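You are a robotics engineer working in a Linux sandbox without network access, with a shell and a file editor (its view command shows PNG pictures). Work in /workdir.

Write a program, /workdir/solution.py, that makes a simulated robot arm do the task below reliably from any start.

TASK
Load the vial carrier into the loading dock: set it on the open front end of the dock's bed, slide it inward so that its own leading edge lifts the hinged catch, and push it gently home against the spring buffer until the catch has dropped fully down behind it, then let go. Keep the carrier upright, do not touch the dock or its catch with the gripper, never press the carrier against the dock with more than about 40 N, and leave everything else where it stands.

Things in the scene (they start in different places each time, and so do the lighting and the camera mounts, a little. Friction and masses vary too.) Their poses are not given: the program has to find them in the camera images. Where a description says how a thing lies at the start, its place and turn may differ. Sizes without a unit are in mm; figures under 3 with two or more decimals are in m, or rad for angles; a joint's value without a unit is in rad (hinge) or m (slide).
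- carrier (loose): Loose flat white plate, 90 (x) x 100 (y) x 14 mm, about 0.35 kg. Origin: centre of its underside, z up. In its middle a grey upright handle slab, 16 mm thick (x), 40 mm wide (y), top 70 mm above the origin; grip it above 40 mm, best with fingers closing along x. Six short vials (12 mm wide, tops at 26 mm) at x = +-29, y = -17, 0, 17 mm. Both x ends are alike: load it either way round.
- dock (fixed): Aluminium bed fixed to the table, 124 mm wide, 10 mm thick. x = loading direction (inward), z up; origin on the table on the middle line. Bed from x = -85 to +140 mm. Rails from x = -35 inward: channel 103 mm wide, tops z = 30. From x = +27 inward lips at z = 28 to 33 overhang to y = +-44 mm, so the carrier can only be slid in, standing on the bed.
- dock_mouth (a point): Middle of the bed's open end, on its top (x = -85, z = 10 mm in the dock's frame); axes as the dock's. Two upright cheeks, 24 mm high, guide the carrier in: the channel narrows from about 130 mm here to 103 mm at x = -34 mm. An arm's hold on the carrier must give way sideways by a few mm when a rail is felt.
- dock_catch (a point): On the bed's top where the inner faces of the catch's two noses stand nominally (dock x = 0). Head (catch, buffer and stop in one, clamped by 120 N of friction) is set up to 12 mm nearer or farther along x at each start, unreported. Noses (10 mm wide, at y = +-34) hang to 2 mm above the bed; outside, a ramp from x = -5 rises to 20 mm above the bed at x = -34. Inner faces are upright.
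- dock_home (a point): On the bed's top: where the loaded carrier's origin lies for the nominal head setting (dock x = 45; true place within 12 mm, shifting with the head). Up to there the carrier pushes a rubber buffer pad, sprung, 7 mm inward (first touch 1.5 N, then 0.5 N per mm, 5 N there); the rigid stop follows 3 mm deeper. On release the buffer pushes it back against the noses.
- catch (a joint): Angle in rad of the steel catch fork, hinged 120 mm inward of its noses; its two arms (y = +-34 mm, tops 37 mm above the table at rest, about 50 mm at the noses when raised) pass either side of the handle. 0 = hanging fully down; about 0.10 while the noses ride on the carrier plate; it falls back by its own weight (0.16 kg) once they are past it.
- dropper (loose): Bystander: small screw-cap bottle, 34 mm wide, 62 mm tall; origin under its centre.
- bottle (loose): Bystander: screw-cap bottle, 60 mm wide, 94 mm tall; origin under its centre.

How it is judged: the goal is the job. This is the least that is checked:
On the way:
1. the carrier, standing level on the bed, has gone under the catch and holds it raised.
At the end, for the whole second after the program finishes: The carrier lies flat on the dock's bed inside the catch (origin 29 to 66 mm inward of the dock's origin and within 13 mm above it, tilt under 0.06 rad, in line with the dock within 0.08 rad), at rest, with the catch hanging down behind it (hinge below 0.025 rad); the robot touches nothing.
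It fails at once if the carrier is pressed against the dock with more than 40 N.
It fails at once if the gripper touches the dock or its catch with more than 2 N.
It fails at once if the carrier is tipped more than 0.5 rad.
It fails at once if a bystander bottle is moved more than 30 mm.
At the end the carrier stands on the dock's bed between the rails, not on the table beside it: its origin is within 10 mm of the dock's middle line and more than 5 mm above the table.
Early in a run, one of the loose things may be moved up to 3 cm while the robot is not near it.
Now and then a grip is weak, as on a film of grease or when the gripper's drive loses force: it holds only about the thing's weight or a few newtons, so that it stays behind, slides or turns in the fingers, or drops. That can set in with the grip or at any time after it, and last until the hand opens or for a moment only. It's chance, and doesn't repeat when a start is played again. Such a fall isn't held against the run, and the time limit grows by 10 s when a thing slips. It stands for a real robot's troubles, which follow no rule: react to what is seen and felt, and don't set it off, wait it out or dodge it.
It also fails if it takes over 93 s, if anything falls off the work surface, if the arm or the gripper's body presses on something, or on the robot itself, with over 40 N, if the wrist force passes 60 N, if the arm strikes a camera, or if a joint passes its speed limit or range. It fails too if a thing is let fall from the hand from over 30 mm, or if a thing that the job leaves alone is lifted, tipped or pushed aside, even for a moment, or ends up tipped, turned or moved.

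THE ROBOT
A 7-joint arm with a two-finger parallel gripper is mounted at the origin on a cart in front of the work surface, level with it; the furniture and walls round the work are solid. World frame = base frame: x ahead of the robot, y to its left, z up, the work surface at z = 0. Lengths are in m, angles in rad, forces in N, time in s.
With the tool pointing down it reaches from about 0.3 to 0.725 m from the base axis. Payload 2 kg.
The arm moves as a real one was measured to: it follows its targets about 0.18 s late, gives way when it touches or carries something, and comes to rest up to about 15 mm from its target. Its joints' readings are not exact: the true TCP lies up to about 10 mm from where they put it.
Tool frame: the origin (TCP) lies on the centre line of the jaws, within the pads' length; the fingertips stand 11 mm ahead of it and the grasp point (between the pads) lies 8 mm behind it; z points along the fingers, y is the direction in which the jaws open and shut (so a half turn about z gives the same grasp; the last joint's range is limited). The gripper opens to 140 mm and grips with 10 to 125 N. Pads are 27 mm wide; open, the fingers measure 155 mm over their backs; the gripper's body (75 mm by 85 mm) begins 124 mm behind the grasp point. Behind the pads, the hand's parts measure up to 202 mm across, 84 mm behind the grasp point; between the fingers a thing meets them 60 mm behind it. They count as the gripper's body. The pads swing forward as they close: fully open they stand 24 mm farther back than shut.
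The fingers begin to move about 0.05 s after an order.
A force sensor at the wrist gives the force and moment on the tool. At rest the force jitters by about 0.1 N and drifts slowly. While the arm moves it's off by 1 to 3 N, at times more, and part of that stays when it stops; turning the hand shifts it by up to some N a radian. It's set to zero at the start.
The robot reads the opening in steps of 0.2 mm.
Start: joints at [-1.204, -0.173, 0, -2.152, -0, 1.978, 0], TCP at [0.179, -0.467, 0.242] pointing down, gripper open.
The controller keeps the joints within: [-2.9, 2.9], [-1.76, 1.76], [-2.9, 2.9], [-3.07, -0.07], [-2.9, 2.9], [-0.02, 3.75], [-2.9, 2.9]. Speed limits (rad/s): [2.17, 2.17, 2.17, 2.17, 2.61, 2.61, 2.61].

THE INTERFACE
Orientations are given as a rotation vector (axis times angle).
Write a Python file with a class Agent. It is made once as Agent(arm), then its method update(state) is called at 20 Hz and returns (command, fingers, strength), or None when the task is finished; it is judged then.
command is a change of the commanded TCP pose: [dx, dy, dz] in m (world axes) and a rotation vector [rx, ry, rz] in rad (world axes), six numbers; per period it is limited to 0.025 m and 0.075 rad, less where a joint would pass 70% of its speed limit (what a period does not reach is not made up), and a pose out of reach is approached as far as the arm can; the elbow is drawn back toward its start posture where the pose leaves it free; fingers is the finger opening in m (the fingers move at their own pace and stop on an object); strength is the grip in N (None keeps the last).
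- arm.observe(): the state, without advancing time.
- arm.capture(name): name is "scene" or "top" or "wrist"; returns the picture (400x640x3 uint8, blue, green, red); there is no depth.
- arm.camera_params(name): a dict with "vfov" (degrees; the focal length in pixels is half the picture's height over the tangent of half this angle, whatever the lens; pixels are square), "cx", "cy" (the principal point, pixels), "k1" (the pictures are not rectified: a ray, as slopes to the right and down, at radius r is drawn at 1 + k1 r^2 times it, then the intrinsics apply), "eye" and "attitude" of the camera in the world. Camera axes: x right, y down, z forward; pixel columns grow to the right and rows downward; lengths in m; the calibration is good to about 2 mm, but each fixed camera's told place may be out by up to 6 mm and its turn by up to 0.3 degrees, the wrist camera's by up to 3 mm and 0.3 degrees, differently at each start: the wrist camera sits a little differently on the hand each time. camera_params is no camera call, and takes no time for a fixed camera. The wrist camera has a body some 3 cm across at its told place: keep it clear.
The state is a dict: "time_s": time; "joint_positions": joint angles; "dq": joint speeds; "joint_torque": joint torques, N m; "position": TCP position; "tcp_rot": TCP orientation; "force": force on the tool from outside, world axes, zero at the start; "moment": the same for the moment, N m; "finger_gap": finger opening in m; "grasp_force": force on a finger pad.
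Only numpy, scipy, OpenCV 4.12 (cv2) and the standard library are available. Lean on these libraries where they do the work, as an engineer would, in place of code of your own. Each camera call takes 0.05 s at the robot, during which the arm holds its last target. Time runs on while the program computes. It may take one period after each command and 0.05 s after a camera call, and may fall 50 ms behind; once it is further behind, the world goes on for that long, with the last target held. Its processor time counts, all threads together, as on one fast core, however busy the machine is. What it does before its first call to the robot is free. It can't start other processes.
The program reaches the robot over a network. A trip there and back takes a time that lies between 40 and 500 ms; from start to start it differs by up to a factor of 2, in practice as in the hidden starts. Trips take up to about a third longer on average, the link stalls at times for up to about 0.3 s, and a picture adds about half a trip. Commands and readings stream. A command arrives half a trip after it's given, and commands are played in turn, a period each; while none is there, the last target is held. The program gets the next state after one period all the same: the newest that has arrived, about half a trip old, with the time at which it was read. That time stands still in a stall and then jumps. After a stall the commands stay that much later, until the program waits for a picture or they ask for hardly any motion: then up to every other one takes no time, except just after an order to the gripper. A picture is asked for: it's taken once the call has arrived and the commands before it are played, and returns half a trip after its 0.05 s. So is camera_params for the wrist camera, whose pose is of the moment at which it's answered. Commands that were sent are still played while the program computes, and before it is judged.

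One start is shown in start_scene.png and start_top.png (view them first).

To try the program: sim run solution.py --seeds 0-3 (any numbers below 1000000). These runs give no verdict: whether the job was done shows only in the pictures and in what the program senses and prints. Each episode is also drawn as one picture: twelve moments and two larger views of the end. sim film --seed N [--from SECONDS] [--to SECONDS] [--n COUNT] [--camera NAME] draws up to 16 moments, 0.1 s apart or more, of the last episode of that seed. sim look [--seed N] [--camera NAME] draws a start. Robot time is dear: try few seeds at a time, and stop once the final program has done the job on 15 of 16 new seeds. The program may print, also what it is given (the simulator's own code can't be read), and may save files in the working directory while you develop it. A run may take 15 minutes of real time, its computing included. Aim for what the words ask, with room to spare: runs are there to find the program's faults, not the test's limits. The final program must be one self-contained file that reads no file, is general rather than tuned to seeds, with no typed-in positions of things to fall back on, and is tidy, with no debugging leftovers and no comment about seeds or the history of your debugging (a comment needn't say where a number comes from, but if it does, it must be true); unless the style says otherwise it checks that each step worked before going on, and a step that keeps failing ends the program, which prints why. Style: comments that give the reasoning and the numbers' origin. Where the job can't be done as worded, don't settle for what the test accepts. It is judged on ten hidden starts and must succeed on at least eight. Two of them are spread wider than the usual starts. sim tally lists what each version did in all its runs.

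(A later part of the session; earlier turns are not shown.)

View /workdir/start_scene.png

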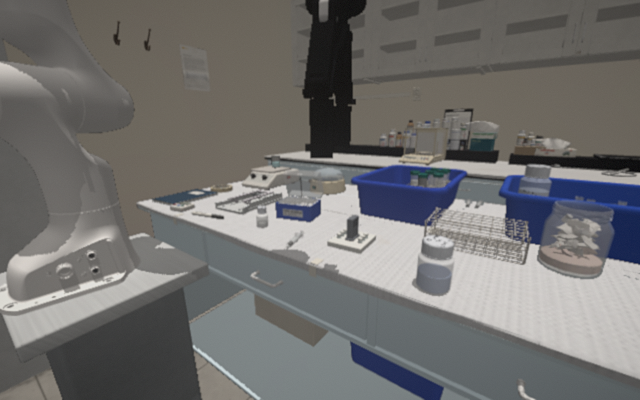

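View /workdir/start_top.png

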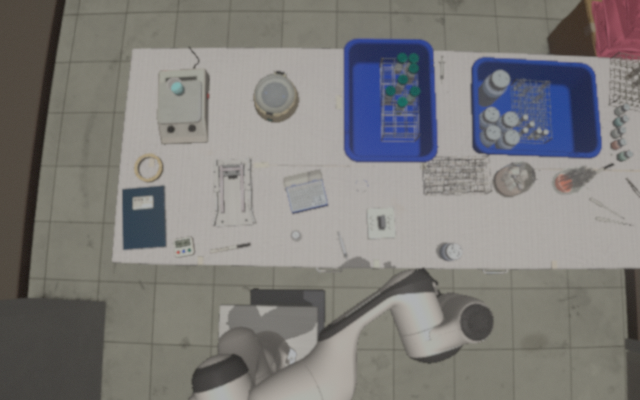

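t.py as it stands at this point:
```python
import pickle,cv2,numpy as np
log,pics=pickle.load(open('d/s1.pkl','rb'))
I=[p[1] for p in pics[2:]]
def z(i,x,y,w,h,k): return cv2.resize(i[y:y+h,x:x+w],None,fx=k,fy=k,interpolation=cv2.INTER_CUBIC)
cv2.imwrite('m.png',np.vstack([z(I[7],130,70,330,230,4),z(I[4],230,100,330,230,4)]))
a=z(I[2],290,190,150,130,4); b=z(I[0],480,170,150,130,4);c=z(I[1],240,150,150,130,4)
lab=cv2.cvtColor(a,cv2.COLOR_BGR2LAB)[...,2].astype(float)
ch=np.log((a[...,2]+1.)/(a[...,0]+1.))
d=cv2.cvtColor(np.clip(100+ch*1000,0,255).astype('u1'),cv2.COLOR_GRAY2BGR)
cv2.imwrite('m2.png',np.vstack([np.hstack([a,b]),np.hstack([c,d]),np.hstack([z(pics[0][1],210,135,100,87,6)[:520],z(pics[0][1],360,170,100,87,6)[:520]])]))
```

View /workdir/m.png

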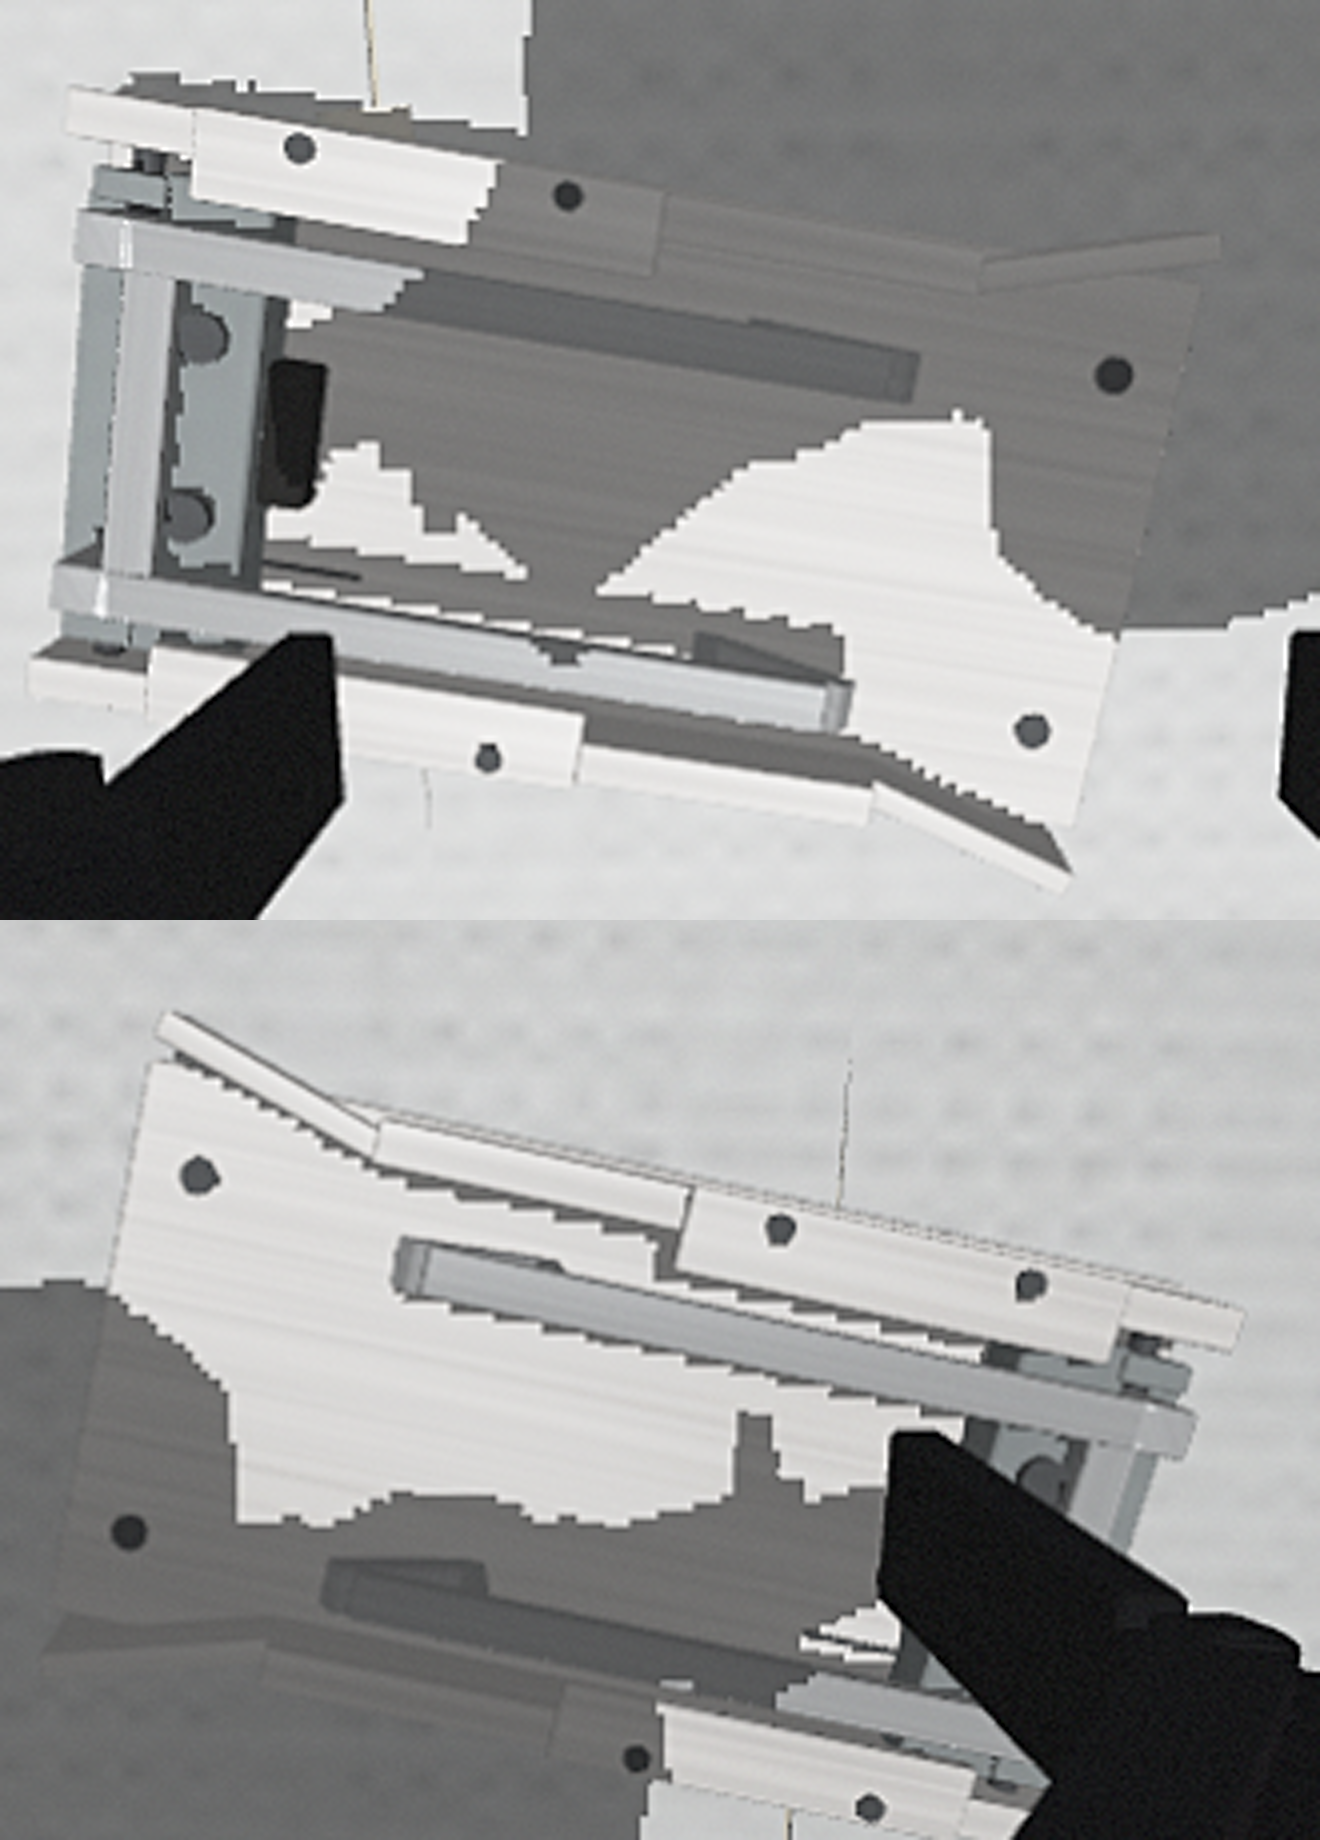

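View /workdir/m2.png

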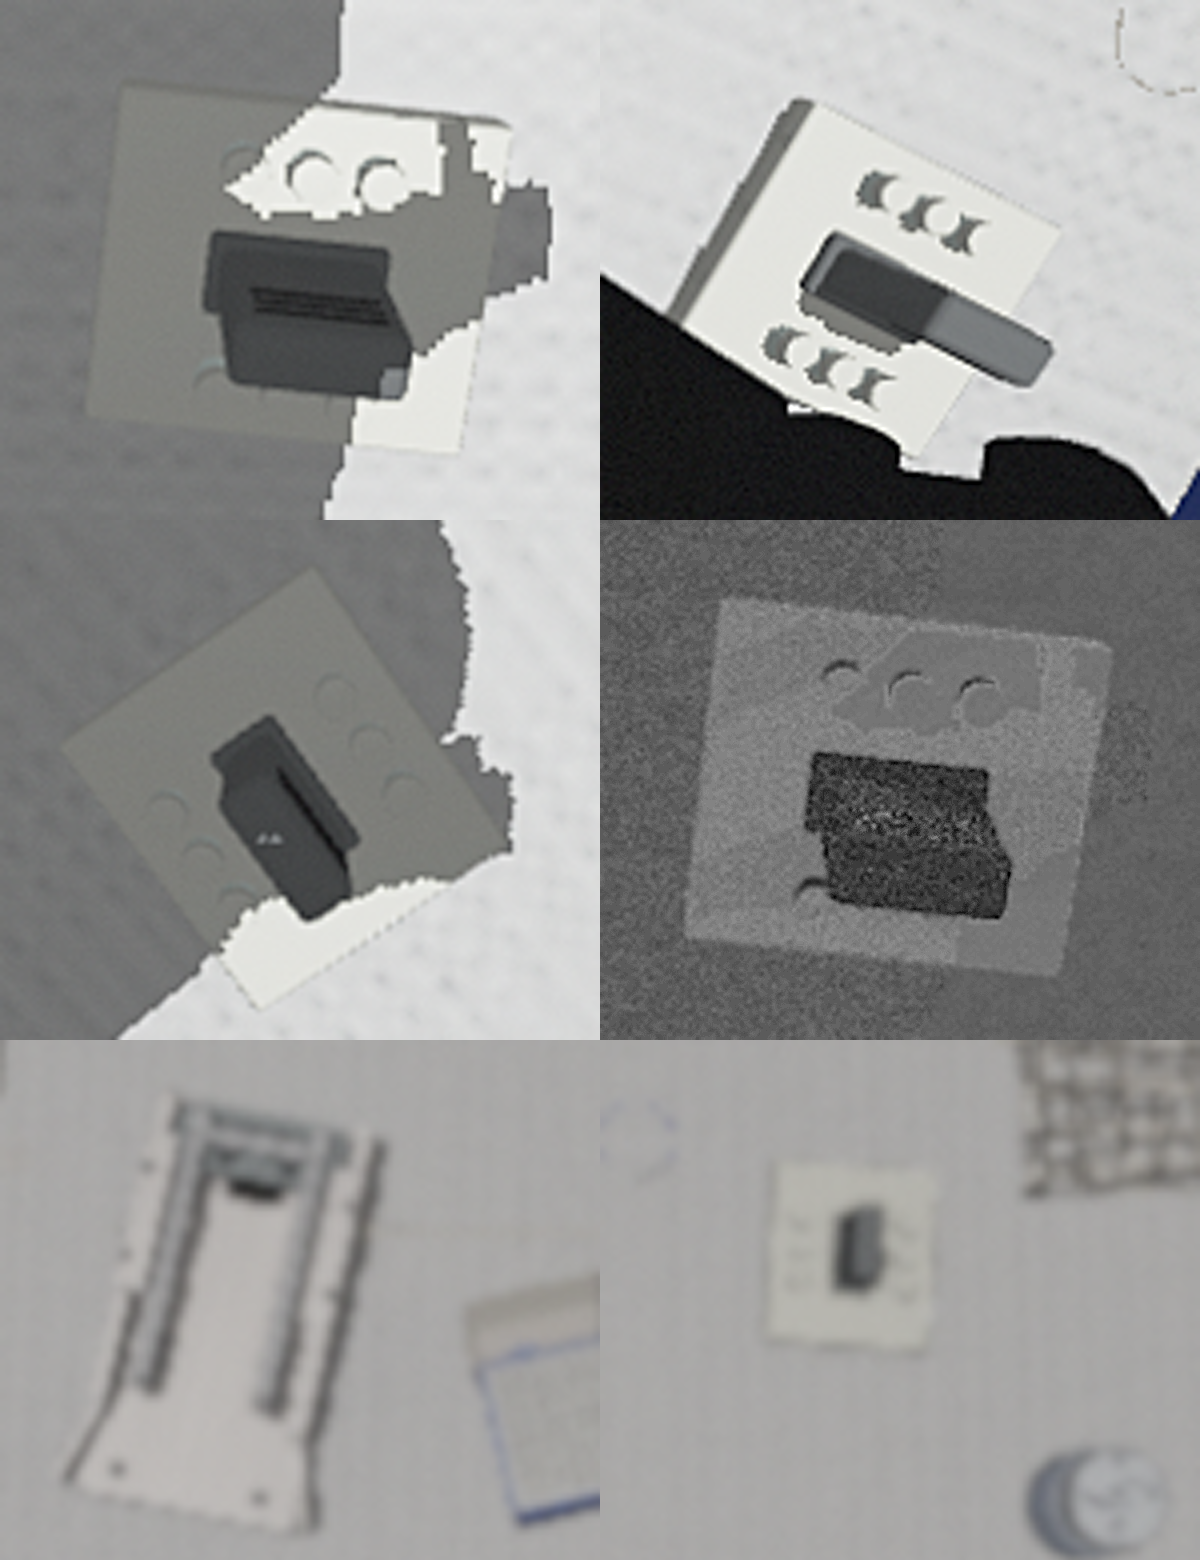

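```bash
cd /workdir; for s in $(seq 0 35); do f=$(sim look --seed $s --camera top | awk '{print $2}'); mv $f d/top_$s.png; done; for s in $(seq 1 12); do f=$(sim look --seed $s --camera wrist | awk '{print $2}'); mv $f d/wr_$s.png; done
python3 -c "
import cv2,numpy as np
I=[cv2.imread(f'd/top_{i}.png')[110:280,170:500] for i in range(36)]
cv2.imwrite('m.png',np.vstack([np.hstack(I[i:i+4]) for i in range(0,36,4)]))
I=[cv2.imread(f'd/wr_{i}.png')[60:340,380:] for i in range(1,13)]
C=[cv2.cvtColor(np.clip(128+1000*(lambda c:c-np.median(c))(cv2.GaussianBlur(np.log((a[...,2]+1.)/(a[...,0]+1.)),(0,0),.8)),0,255).astype('u1'),cv2.COLOR_GRAY2BGR) for a in I]
cv2.imwrite('m2.png',np.vstack([np.hstack(I[:6]),np.hstack(C[:6]),np.hstack(I[6:]),np.hstack(C[6:])]))"
```

View /workdir/m.png

View /workdir/m2.png

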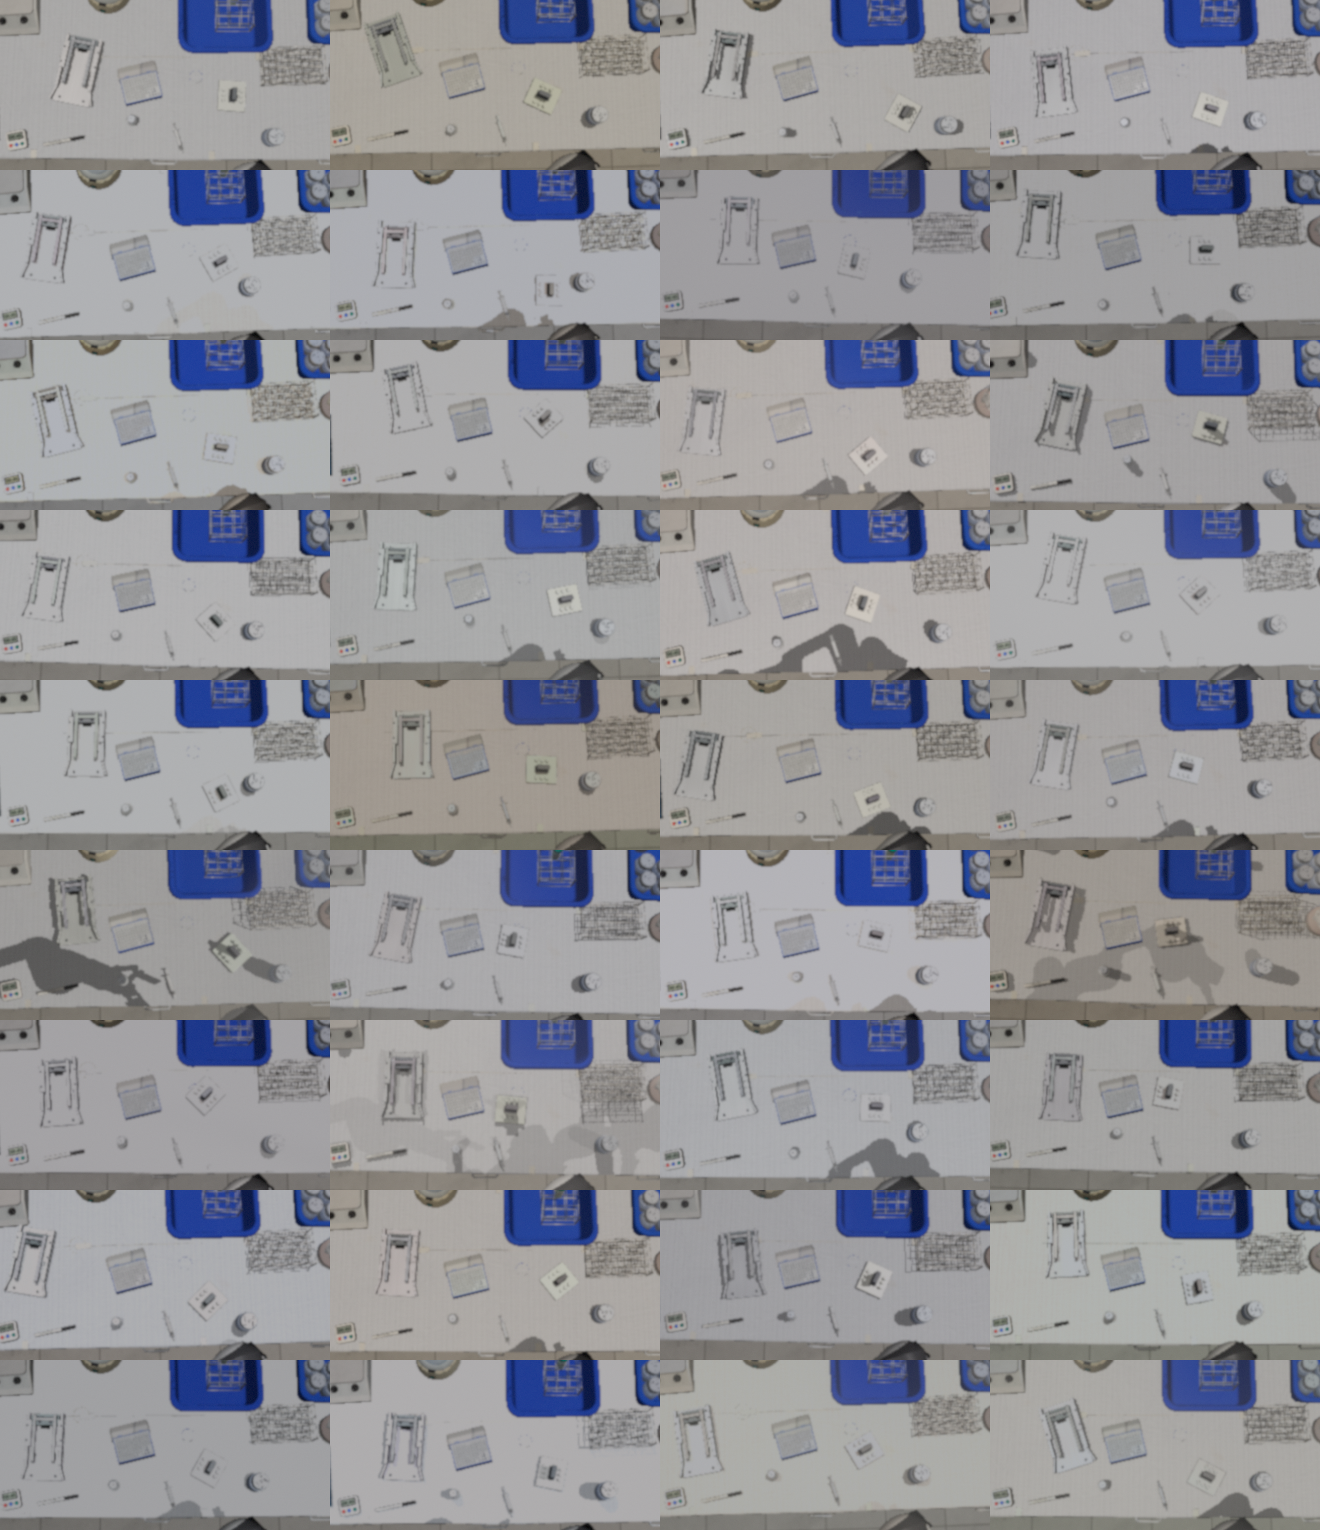

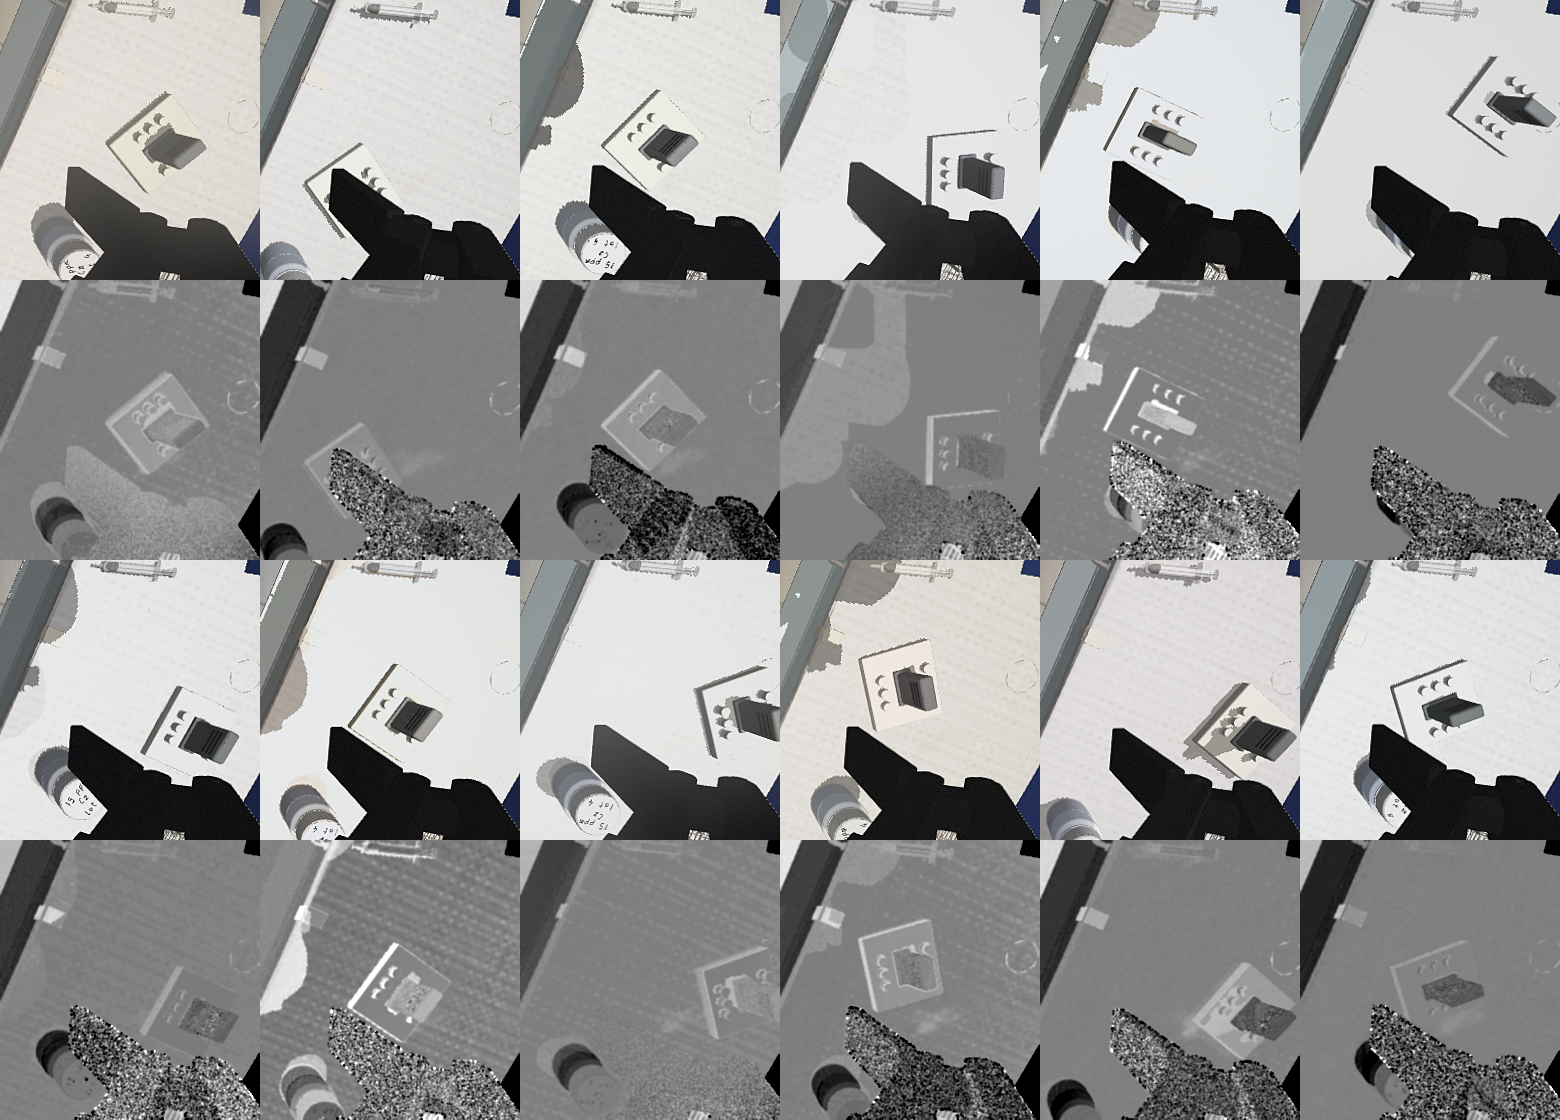

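```bash
cd /workdir; cat > cam.py <<'E'
import numpy as np, cv2
from scipy.spatial.transform import Rotation as R
class Cam:
    def __init__(s,c):
        s.f=200/np.tan(np.radians(c['vfov']/2)); s.c=np.array([c['cx'],c['cy']]); s.k=c['k1']; s.e=np.array(c['eye']); s.R=R.from_rotvec(c['attitude']).as_matrix()
    def proj(s,P):
        q=(P-s.e)@s.R; x=q[...,:2]/q[...,2:]; return s.c+s.f*x*(1+s.k*(x*x).sum(-1,keepdims=True))
    def plane(s,uv,z):
        x0=(np.array(uv,float)-s.c)/s.f; x=x0
        for i in range(6): x=x0/(1+s.k*(x*x).sum(-1,keepdims=True))
        d=np.concatenate([x,np.ones_like(x[...,:1])],-1)@s.R.T
        return s.e+d*(z-s.e[2])/d[...,2:]
E
cat > t.py <<'E'
import pickle,cv2,numpy as np
from cam import *
from scipy.optimize import least_squares
np.set_printoptions(precision=1,suppress=True,linewidth=170)
log,pics=pickle.load(open('d/s1.pkl','rb'))
pics=pics[2:]
def cen(im,u,v):
    g=im.mean(2)
    for _ in range(3):
        iu,iv=int(round(u)),int(round(v)); w=g[iv-6:iv+7,iu-6:iu+7]; m=w[4:9,4:9].min()
        k=np.clip((m*1.9-w)/(m*.7),0,1); Y,X=np.mgrid[-6:7,-6:7]; u=iu+(k*X).sum()/k.sum(); v=iv+(k*Y).sum()/k.sum()
    return np.array([u,v])
# order: bed+y, bed-y, lip1+y, lip1-y, lip2+y, lip2-y
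obs={7:{0:(388,252),1:(408,164),2:(252,259),3:(272,119),5:(205,107)},4:{0:(279,164),1:(262,253),2:(425,177),3:(389,309),4:(487,191),5:(447,322)},
5:{0:(358,157),1:(336,246),2:(510,171),4:(575,186),5:(466,302)},6:{0:(376,138),1:(281,121),2:(371,280),3:(237,258),5:(230,313)}}
obs[5].pop(5)
O=[(i,k,cen(pics[i][1],*uv)) for i in obs for k,uv in obs[i].items()]
ids=list(obs)
def model(a): return np.array([[a[0],a[1],10.3],[a[0],-a[1],10.3],[a[2],a[4],a[5]],[a[2],-a[4],a[5]],[a[3],a[4],a[5]],[a[3],-a[4],a[5]]])/1e3
def res(x):
    M=model(np.r_[-72,x[:4],33.3]);r=[]
    for i,k,uv in O:
        p=x[4+4*ids.index(i):][:4]; r+=list(Cam(pics[i][2]).proj(R.from_euler('z',p[3]).apply(M[k])+p[:3])-uv)
    return np.r_[r,x[6::4]*100]
s=least_squares(res,np.r_[42,50,100,56,[.53,.09,0,-.2]*4],x_scale='jac'); print(s.x[:4],s.fun,s.x[4:].reshape(4,4)*1e3)
out=[]
for i in (7,4):
  p=s.x[4+4*ids.index(i):][:4];row=[]
  for z in (.010,.033):
    X,Y=np.meshgrid(np.arange(-100,150,.33),np.arange(80,-80,-.33)); P=R.from_euler('z',p[3]).apply(np.c_[X.ravel()/1e3,Y.ravel()/1e3,np.full(X.size,z)])+p[:3]
    uv=Cam(pics[i][2]).proj(P).reshape(*X.shape,2).astype('f4'); im=cv2.remap(pics[i][1],uv,None,cv2.INTER_CUBIC)
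    for x in (-85,-35,0,27,140): cv2.line(im,(int((x+100)/.33),0),(int((x+100)/.33),500),(0,0,255))
    for y in (-62,-51.5,-44,44,51.5,62): cv2.line(im,(0,int((80-y)/.33)),(800,int((80-y)/.33)),(0,255,0))
    row.append(im)
  out.append(np.hstack(row))
cv2.imwrite('m.png',np.vstack(out))
cv2.imwrite('m2.png',cv2.resize(pics_s:=pickle.load(open('d/s1.pkl','rb'))[1][1][1][140:300,190:510],None,fx=4,fy=4,interpolation=cv2.INTER_CUBIC))
E
python3 t.py
```

View /workdir/m.png

View /workdir/m2.png

```text
[40.5 44.4 95.4 57.6] [ 0.2  0.2 -0.  -0.  -0.3 -0.2 -0.1 -0.6  0.2  0.6 -0.1  0.4  0.   0.2  0.3 -0.  -0.4 -0.1  0.5 -0.1 -0.3 -0.3  0.1  0.3  0.1 -0.3 -0.8 -0.2  0.7  0.2  0.2 -0.1 -0.5
  0.1  0.1  0.6 -0.3 -0.1  0.5 -0.6  0.   0.1 -0.   0.2] [[ 547.6   93.9    0.  -199.6]
 [ 548.5   88.5    0.7 -201.8]
 [ 549.4   89.1   -0.4 -201.2]
 [ 550.3   91.6    1.7 -197.7]]
```

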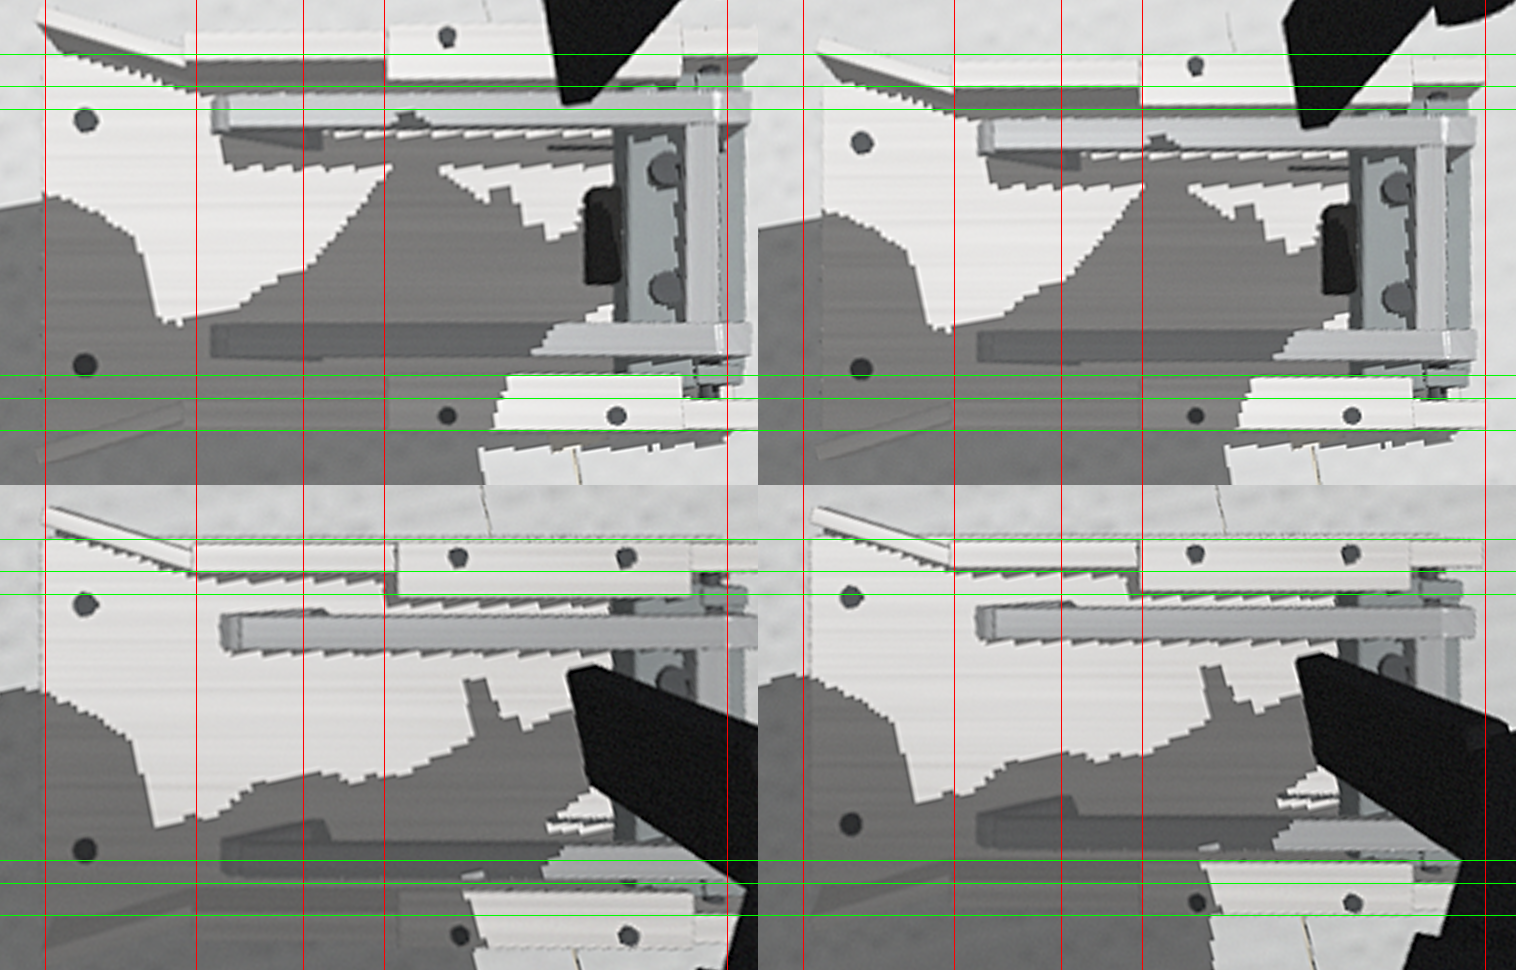

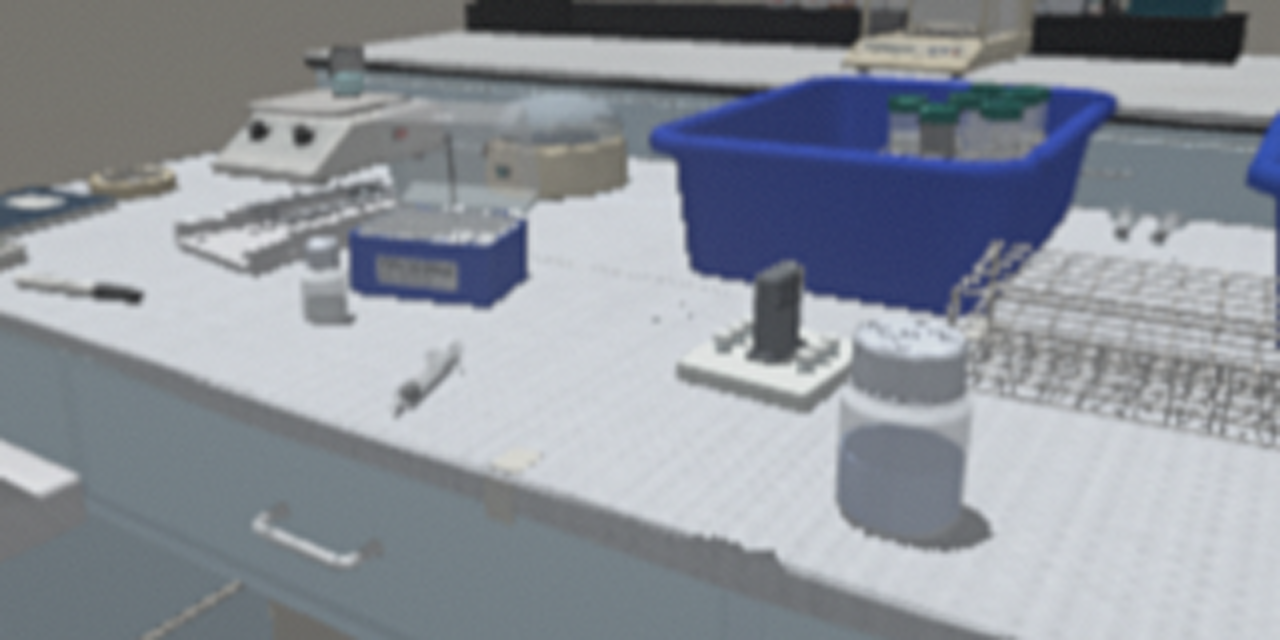

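```bash
cd /workdir; cat > vis.py <<'E'
import itertools

import cv2
import numpy as np
from scipy.optimize import least_squares
from scipy.spatial.transform import Rotation as Rot

MM = 1e-3

# ---------------------------------------------------------------- geometry (from the task text)
PLATE = np.array([45, 50, 14]) * MM      # half length, half width, height of the top
HANDLE = np.array([8, 20, 70]) * MM      # the same for the handle
BED_TOP = 10 * MM
REACH = (0.3, 0.725)
# Not in the task text: measured in wrist pictures.
FOOT = np.array([11, 23, 17]) * MM       # the flange at the handle's foot
SCREWS = np.array([[x, side * y, z] for x, y, z in ((-71, 40, 10.3), (45, 57, 33.3), (95.5, 57, 33.3))
                   for side in (1, -1)]) * MM     # dark screw heads on the dock's bed and lips
SCREW_RADIUS = 3.5 * MM


class Pose:
    """A rigid transform: rotation matrix R, then translation p."""

    def __init__(self, p=(0, 0, 0), R=np.eye(3)):
        self.p, self.R = np.array(p, float), R

    @staticmethod
    def level(x, y, z, yaw=0.0):
        return Pose((x, y, z), Rot.from_euler("z", yaw).as_matrix())

    def __matmul__(self, other):
        return Pose(self(other.p), self.R @ other.R)

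    def __call__(self, points):
        return points @ self.R.T + self.p

    def inv(self):
        return Pose(-self.p @ self.R, self.R.T)

    def moved(self, step):
        """Shifted by step[:3] and turned about its own origin by step[3:], in the parent's axes."""
        return Pose(self.p + step[:3], Rot.from_rotvec(step[3:]).as_matrix() @ self.R)

    def minus(self, other):
        """The step for which other.moved(step) is this pose."""
        return np.r_[self.p - other.p, Rot.from_matrix(self.R @ other.R.T).as_rotvec()]

    @property
    def yaw(self):
        return np.arctan2(self.R[1, 0], self.R[0, 0])

    @property
    def tilt(self):
        return np.arccos(np.clip(self.R[2, 2], -1, 1))


def pose_of(position, rotvec):
    return Pose(position, Rot.from_rotvec(rotvec).as_matrix())


def wrap(angle, period=2 * np.pi):
    return (angle + period / 2) % period - period / 2


# ---------------------------------------------------------------- pictures
def sample(image, uv):
    """Bilinear values of an image at pixel positions uv (rows x columns x 2); zero outside it."""
    return cv2.remap(image, uv.astype(np.float32), None, cv2.INTER_LINEAR)


class View:
    """A picture with its camera. Brightness is kept as a logarithm, so that a contrast is the
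    same in the light and in the arm's shadow."""

    def __init__(self, picture, params, pose):
        self.log = np.log(picture.astype(np.float32) + 8)
        self.grey = self.log.mean(axis=2)
        self.pose = pose
        self.focal = picture.shape[0] / 2 / np.tan(np.radians(params["vfov"]) / 2)
        self.centre = np.array([params["cx"], params["cy"]])
        self.k1 = params["k1"]

    def project(self, points):
        local = (points - self.pose.p) @ self.pose.R
        slope = local[..., :2] / local[..., 2:]
        return self.centre + self.focal * slope * (1 + self.k1 * (slope ** 2).sum(-1, keepdims=True))

    def on_plane(self, uv, z):
        """Where the rays of pixels uv meet the level plane at height z."""
        drawn = slope = (uv - self.centre) / self.focal
        for _ in range(5):
            slope = drawn / (1 + self.k1 * (slope ** 2).sum(-1, keepdims=True))
        ray = np.concatenate([slope, np.ones_like(slope[..., :1])], -1) @ self.pose.R.T
        return self.pose.p + ray * (z - self.pose.p[2]) / ray[..., 2:]


# ---------------------------------------------------------------- rough places, from the top camera
MAP_CELL = 3 * MM       # about one pixel of the top camera


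def darkness_map(view, z):
    """The reachable surface seen from straight above at height z, as darkness against the
    surroundings. Dark areas wider than 50 mm (shadows, bins, the floor) drop out."""
    x, y = np.meshgrid(np.arange(0.15, 0.9, MAP_CELL), np.arange(-0.85, 0.85, MAP_CELL))
    grey = cv2.remap(view.grey, view.project(np.dstack([x, y, np.full_like(x, z)])).astype(np.float32),
                     None, cv2.INTER_LINEAR, borderMode=cv2.BORDER_REPLICATE)
    disc = cv2.getStructuringElement(cv2.MORPH_ELLIPSE, (17, 17))
    dark = cv2.morphologyEx(grey, cv2.MORPH_BLACKHAT, disc)
    radius = np.hypot(x, y)
    return x, y, grey, dark, (radius > REACH[0]) & (radius < REACH[1] + 0.03)


def peaks(score, count, spacing):
    """Indices of the highest local maxima of a score map, best first."""
    top = np.argwhere((score == cv2.dilate(score, np.ones((spacing, spacing)))) & (score > 0))
    return [tuple(i) for i in top[np.argsort(-score[tuple(top.T)])[:count]]]


def dock_candidates(view):
    """Likely dock poses: correlation with a sketch of its dark parts, at every turn."""
    x, y, _, dark, reachable = darkness_map(view, 0.025)
    half = 48
    # (x0, x1, y0, y1) in mm and darkness: fork arms, head, buffer pad, shade along the rails.
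    parts = [(-35, 130, 29, 39, .2), (-35, 130, -39, -29, .2), (98, 132, -45, 45, .3), (84, 98, -15, 15, .8),
             (-80, 135, 55, 63, .1), (-80, 135, -63, -55, .1)]
    u, v = np.meshgrid(*[np.arange(-half, half + 1) * MAP_CELL / MM] * 2)
    best, best_yaw = np.zeros_like(dark), np.zeros_like(dark)
    padded = cv2.copyMakeBorder(dark, *[half] * 4, cv2.BORDER_CONSTANT)
    middle = 28         # mm from the dock's origin to the middle of its bed
    for yaw in np.radians(np.arange(-180, 180, 8)):
        along, across = u * np.cos(yaw) + v * np.sin(yaw) + middle, v * np.cos(yaw) - u * np.sin(yaw)
        sketch = np.zeros(u.shape, np.float32)
        for x0, x1, y0, y1, value in parts:
            sketch[(along > x0) & (along < x1) & (across > y0) & (across < y1)] = value
        sketch = cv2.GaussianBlur(sketch, (0, 0), 1.2)
        mask = ((abs(along - middle) < 122) & (abs(across) < 76)).astype(np.float32)
        score = np.nan_to_num(cv2.matchTemplate(padded, sketch, cv2.TM_CCOEFF_NORMED, mask=mask), posinf=0)
        best_yaw[score > best] = yaw
        best = np.maximum(best, score)
    return [(Pose.level(x[i], y[i], 0, best_yaw[i]) @ Pose((-middle * MM, 0, 0)), best[i])
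            for i in peaks(best * reachable, 3, 31)]


def carrier_candidates(view):
    """Likely carrier places: a dark spot of the handle's size amid the plain, bright plate."""
    x, y, grey, dark, reachable = darkness_map(view, 0.045)
    spot = cv2.GaussianBlur(grey, (0, 0), 2.2)
    smooth = cv2.GaussianBlur(grey, (0, 0), 1.0)
    ring = np.sort([np.roll(smooth, (round(r * np.sin(a)), round(r * np.cos(a))), (0, 1))
                    for r in (11, 13) for a in np.arange(16) * np.pi / 8], axis=0)
    # A low quantile of the ring, so that the handle's own shadow may cover a part of it.
    score = (ring[9] - spot) - 0.5 * (ring[28] - ring[9])
    return [(np.array([x[i], y[i], 0]), score[i]) for i in peaks(score * reachable, 4, 21)]
E
cat > t.py <<'E'
import pickle,time
from vis import *
log,pics=pickle.load(open('d/s1.pkl','rb')); c=pics[0][2]
out=[]
for s in range(36):
    im=cv2.imread(f'd/top_{s}.png'); v=View(im,c,pose_of(c['eye'],c['attitude']))
    t=time.process_time(); D=dock_candidates(v); t1=time.process_time(); C=carrier_candidates(v)
    print(s,'%.2f %.2f'%(t1-t,time.process_time()-t1),[round(float(d[1]),2) for d in D],D[0][0].p.round(3),round(D[0][0].yaw,2),[round(float(d[1]),2) for d in C],C[0][0].round(3))
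    cv2.polylines(im,[v.project(D[0][0](np.array([[-85,-62,10],[140,-62,10],[140,62,10],[-85,62,10]])*MM)).round().astype('i4')],False,(0,0,255))
    for k,(p,_) in enumerate(C[:2]): cv2.circle(im,tuple(v.project(p+[0,0,.045]).round().astype(int).tolist()),12,[(0,0,255),(0,255,0)][k])
    out.append(im[110:280,170:500])
cv2.imwrite('m.png',np.vstack([np.hstack(out[i:i+4]) for i in range(0,36,4)]))
E
python3 t.py
```

View /workdir/m.png

```text
0 6.72 0.30 [0.72, 0.7, 0.68] [ 0.371 -0.423  0.   ] -1.75 [0.59, 0.47, 0.43, 0.42] [ 0.483 -0.412  0.   ]
1 6.89 0.15 [0.76, 0.74, 0.73] [0.61  0.136 0.   ] 0.35 [0.73, 0.54, 0.52, 0.48] [ 0.48  -0.349  0.   ]
2 6.79 0.33 [0.73, 0.72, 0.66] [ 0.417 -0.357  0.   ] -1.47 [0.52, 0.51, 0.5, 0.47] [ 0.228 -0.364  0.   ]
3 7.04 0.29 [0.69, 0.68, 0.67] [0.495 0.128 0.   ] 0.21 [0.49, 0.44, 0.42, 0.41] [0.51  0.476 0.   ]
4 6.55 0.26 [0.75, 0.69, 0.68] [ 0.358 -0.364  0.   ] -1.05 [0.45, 0.44, 0.4, 0.39] [ 0.489 -0.364  0.   ]
5 6.37 0.22 [0.68, 0.68, 0.67] [0.482 0.133 0.   ] -0.07 [0.53, 0.5, 0.44, 0.4] [ 0.405 -0.367  0.   ]
6 6.27 0.27 [0.77, 0.69, 0.69] [ 0.395 -0.362  0.   ] -1.19 [0.43, 0.37, 0.36, 0.34] [0.171 0.554 0.   ]
7 5.98 0.24 [0.76, 0.7, 0.68] [ 0.4   -0.357  0.   ] -1.61 [0.67, 0.55, 0.55, 0.51] [ 0.534 -0.358  0.   ]
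8 6.32 0.26 [0.7, 0.69, 0.67] [ 0.259 -0.22   0.   ] 2.3 [0.46, 0.44, 0.43, 0.4] [ 0.387 -0.514  0.   ]
9 6.75 0.99 [0.76, 0.74, 0.7] [ 0.379 -0.411  0.   ] -1.61 [0.53, 0.52, 0.49, 0.45] [0.156 0.533 0.   ]
10 6.73 0.82 [0.71, 0.69, 0.68] [0.506 0.205 0.   ] -0.07 [0.44, 0.4, 0.39, 0.38] [ 0.417 -0.484  0.   ]
11 6.27 0.68 [0.7, 0.69, 0.67] [ 0.491 -0.283  0.   ] -1.33 [0.77, 0.54, 0.5, 0.5] [ 0.513 -0.376  0.   ]
12 6.12 0.90 [0.69, 0.69, 0.66] [0.515 0.193 0.   ] -0.07 [0.66, 0.57, 0.49, 0.49] [ 0.432 -0.358  0.   ]
13 6.24 0.73 [0.75, 0.7, 0.7] [ 0.415 -0.423  0.   ] -1.61 [0.44, 0.41, 0.41, 0.38] [ 0.501 -0.412  0.   ]
14 6.30 0.69 [0.77, 0.75, 0.71] [ 0.393 -0.438  0.   ] -1.47 [0.53, 0.53, 0.51, 0.46] [ 0.495 -0.313  0.   ]
15 6.16 0.66 [0.74, 0.71, 0.7] [ 0.392 -0.463  0.   ] -1.33 [0.42, 0.36, 0.35, 0.32] [ 0.414 -0.553  0.   ]
16 6.04 0.74 [0.7, 0.69, 0.69] [ 0.404 -0.561  0.   ] 1.19 [0.63, 0.52, 0.51, 0.45] [ 0.426 -0.373  0.   ]
17 5.89 0.26 [0.76, 0.7, 0.69] [ 0.4 -0.4  0. ] -1.05 [0.56, 0.42, 0.42, 0.36] [ 0.501 -0.349  0.   ]
18 5.88 0.26 [0.68, 0.67, 0.67] [0.534 0.569 0.   ] -1.88 [0.48, 0.44, 0.39, 0.38] [0.507 0.464 0.   ]
19 5.94 0.24 [0.75, 0.73, 0.67] [ 0.445 -0.417  0.   ] -1.61 [0.58, 0.58, 0.38, 0.33] [ 0.444 -0.508  0.   ]
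20 5.89 0.21 [0.73, 0.66, 0.65] [0.562 0.309 0.   ] -3.0 [0.47, 0.42, 0.38, 0.37] [ 0.465 -0.415  0.   ]
21 5.89 0.24 [0.73, 0.71, 0.7] [ 0.403 -0.281  0.   ] 0.35 [0.54, 0.42, 0.41, 0.4] [ 0.36  -0.463  0.   ]
22 5.60 0.18 [0.74, 0.69, 0.69] [ 0.375 -0.405  0.   ] -1.47 [0.56, 0.52, 0.51, 0.5] [ 0.516 -0.361  0.   ]
23 5.58 0.21 [0.63, 0.62, 0.62] [0.463 0.602 0.   ] -1.05 [0.7, 0.66, 0.54, 0.49] [ 0.153 -0.592  0.   ]
24 5.55 0.22 [0.78, 0.71, 0.7] [ 0.391 -0.423  0.   ] -1.61 [0.61, 0.46, 0.43, 0.41] [0.162 0.536 0.   ]
25 5.56 0.25 [0.74, 0.7, 0.66] [ 0.385 -0.435  0.   ] -1.61 [0.42, 0.42, 0.4, 0.38] [ 0.156 -0.61   0.   ]
26 5.57 0.21 [0.7, 0.7, 0.69] [ 0.417 -0.22   0.   ] -2.44 [0.53, 0.48, 0.46, 0.44] [0.507 0.476 0.   ]
27 5.56 0.22 [0.74, 0.73, 0.72] [0.56  0.109 0.   ] -0.07 [0.58, 0.57, 0.51, 0.48] [ 0.399 -0.469  0.   ]
28 5.57 0.25 [0.68, 0.68, 0.66] [ 0.468 -0.243  0.   ] -2.02 [0.52, 0.47, 0.44, 0.44] [0.498 0.512 0.   ]
29 5.60 0.21 [0.75, 0.75, 0.7] [0.527 0.121 0.   ] -0.07 [0.53, 0.49, 0.46, 0.4] [ 0.495 -0.397  0.   ]
30 5.58 0.21 [0.73, 0.69, 0.67] [ 0.404 -0.341  0.   ] -0.07 [0.55, 0.37, 0.37, 0.34] [ 0.501 -0.349  0.   ]
31 5.58 0.22 [0.74, 0.72, 0.71] [ 0.347 -0.585  0.   ] 1.19 [0.67, 0.64, 0.51, 0.47] [ 0.384 -0.481  0.   ]
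32 5.61 0.22 [0.73, 0.67, 0.67] [ 0.359 -0.38   0.   ] -1.19 [0.57, 0.52, 0.5, 0.45] [0.15  0.638 0.   ]
33 5.62 0.25 [0.71, 0.7, 0.69] [ 0.341 -0.436  0.   ] -1.33 [0.64, 0.5, 0.49, 0.39] [0.705 0.269 0.   ]
34 5.61 0.22 [0.74, 0.7, 0.7] [ 0.38 -0.38  0.  ] -1.19 [0.39, 0.36, 0.33, 0.33] [ 0.417 -0.466  0.   ]
35 5.59 0.28 [0.7, 0.68, 0.66] [ 0.475 -0.445  0.   ] -2.3 [0.52, 0.52, 0.5, 0.38] [0.156 0.635 0.   ]
```

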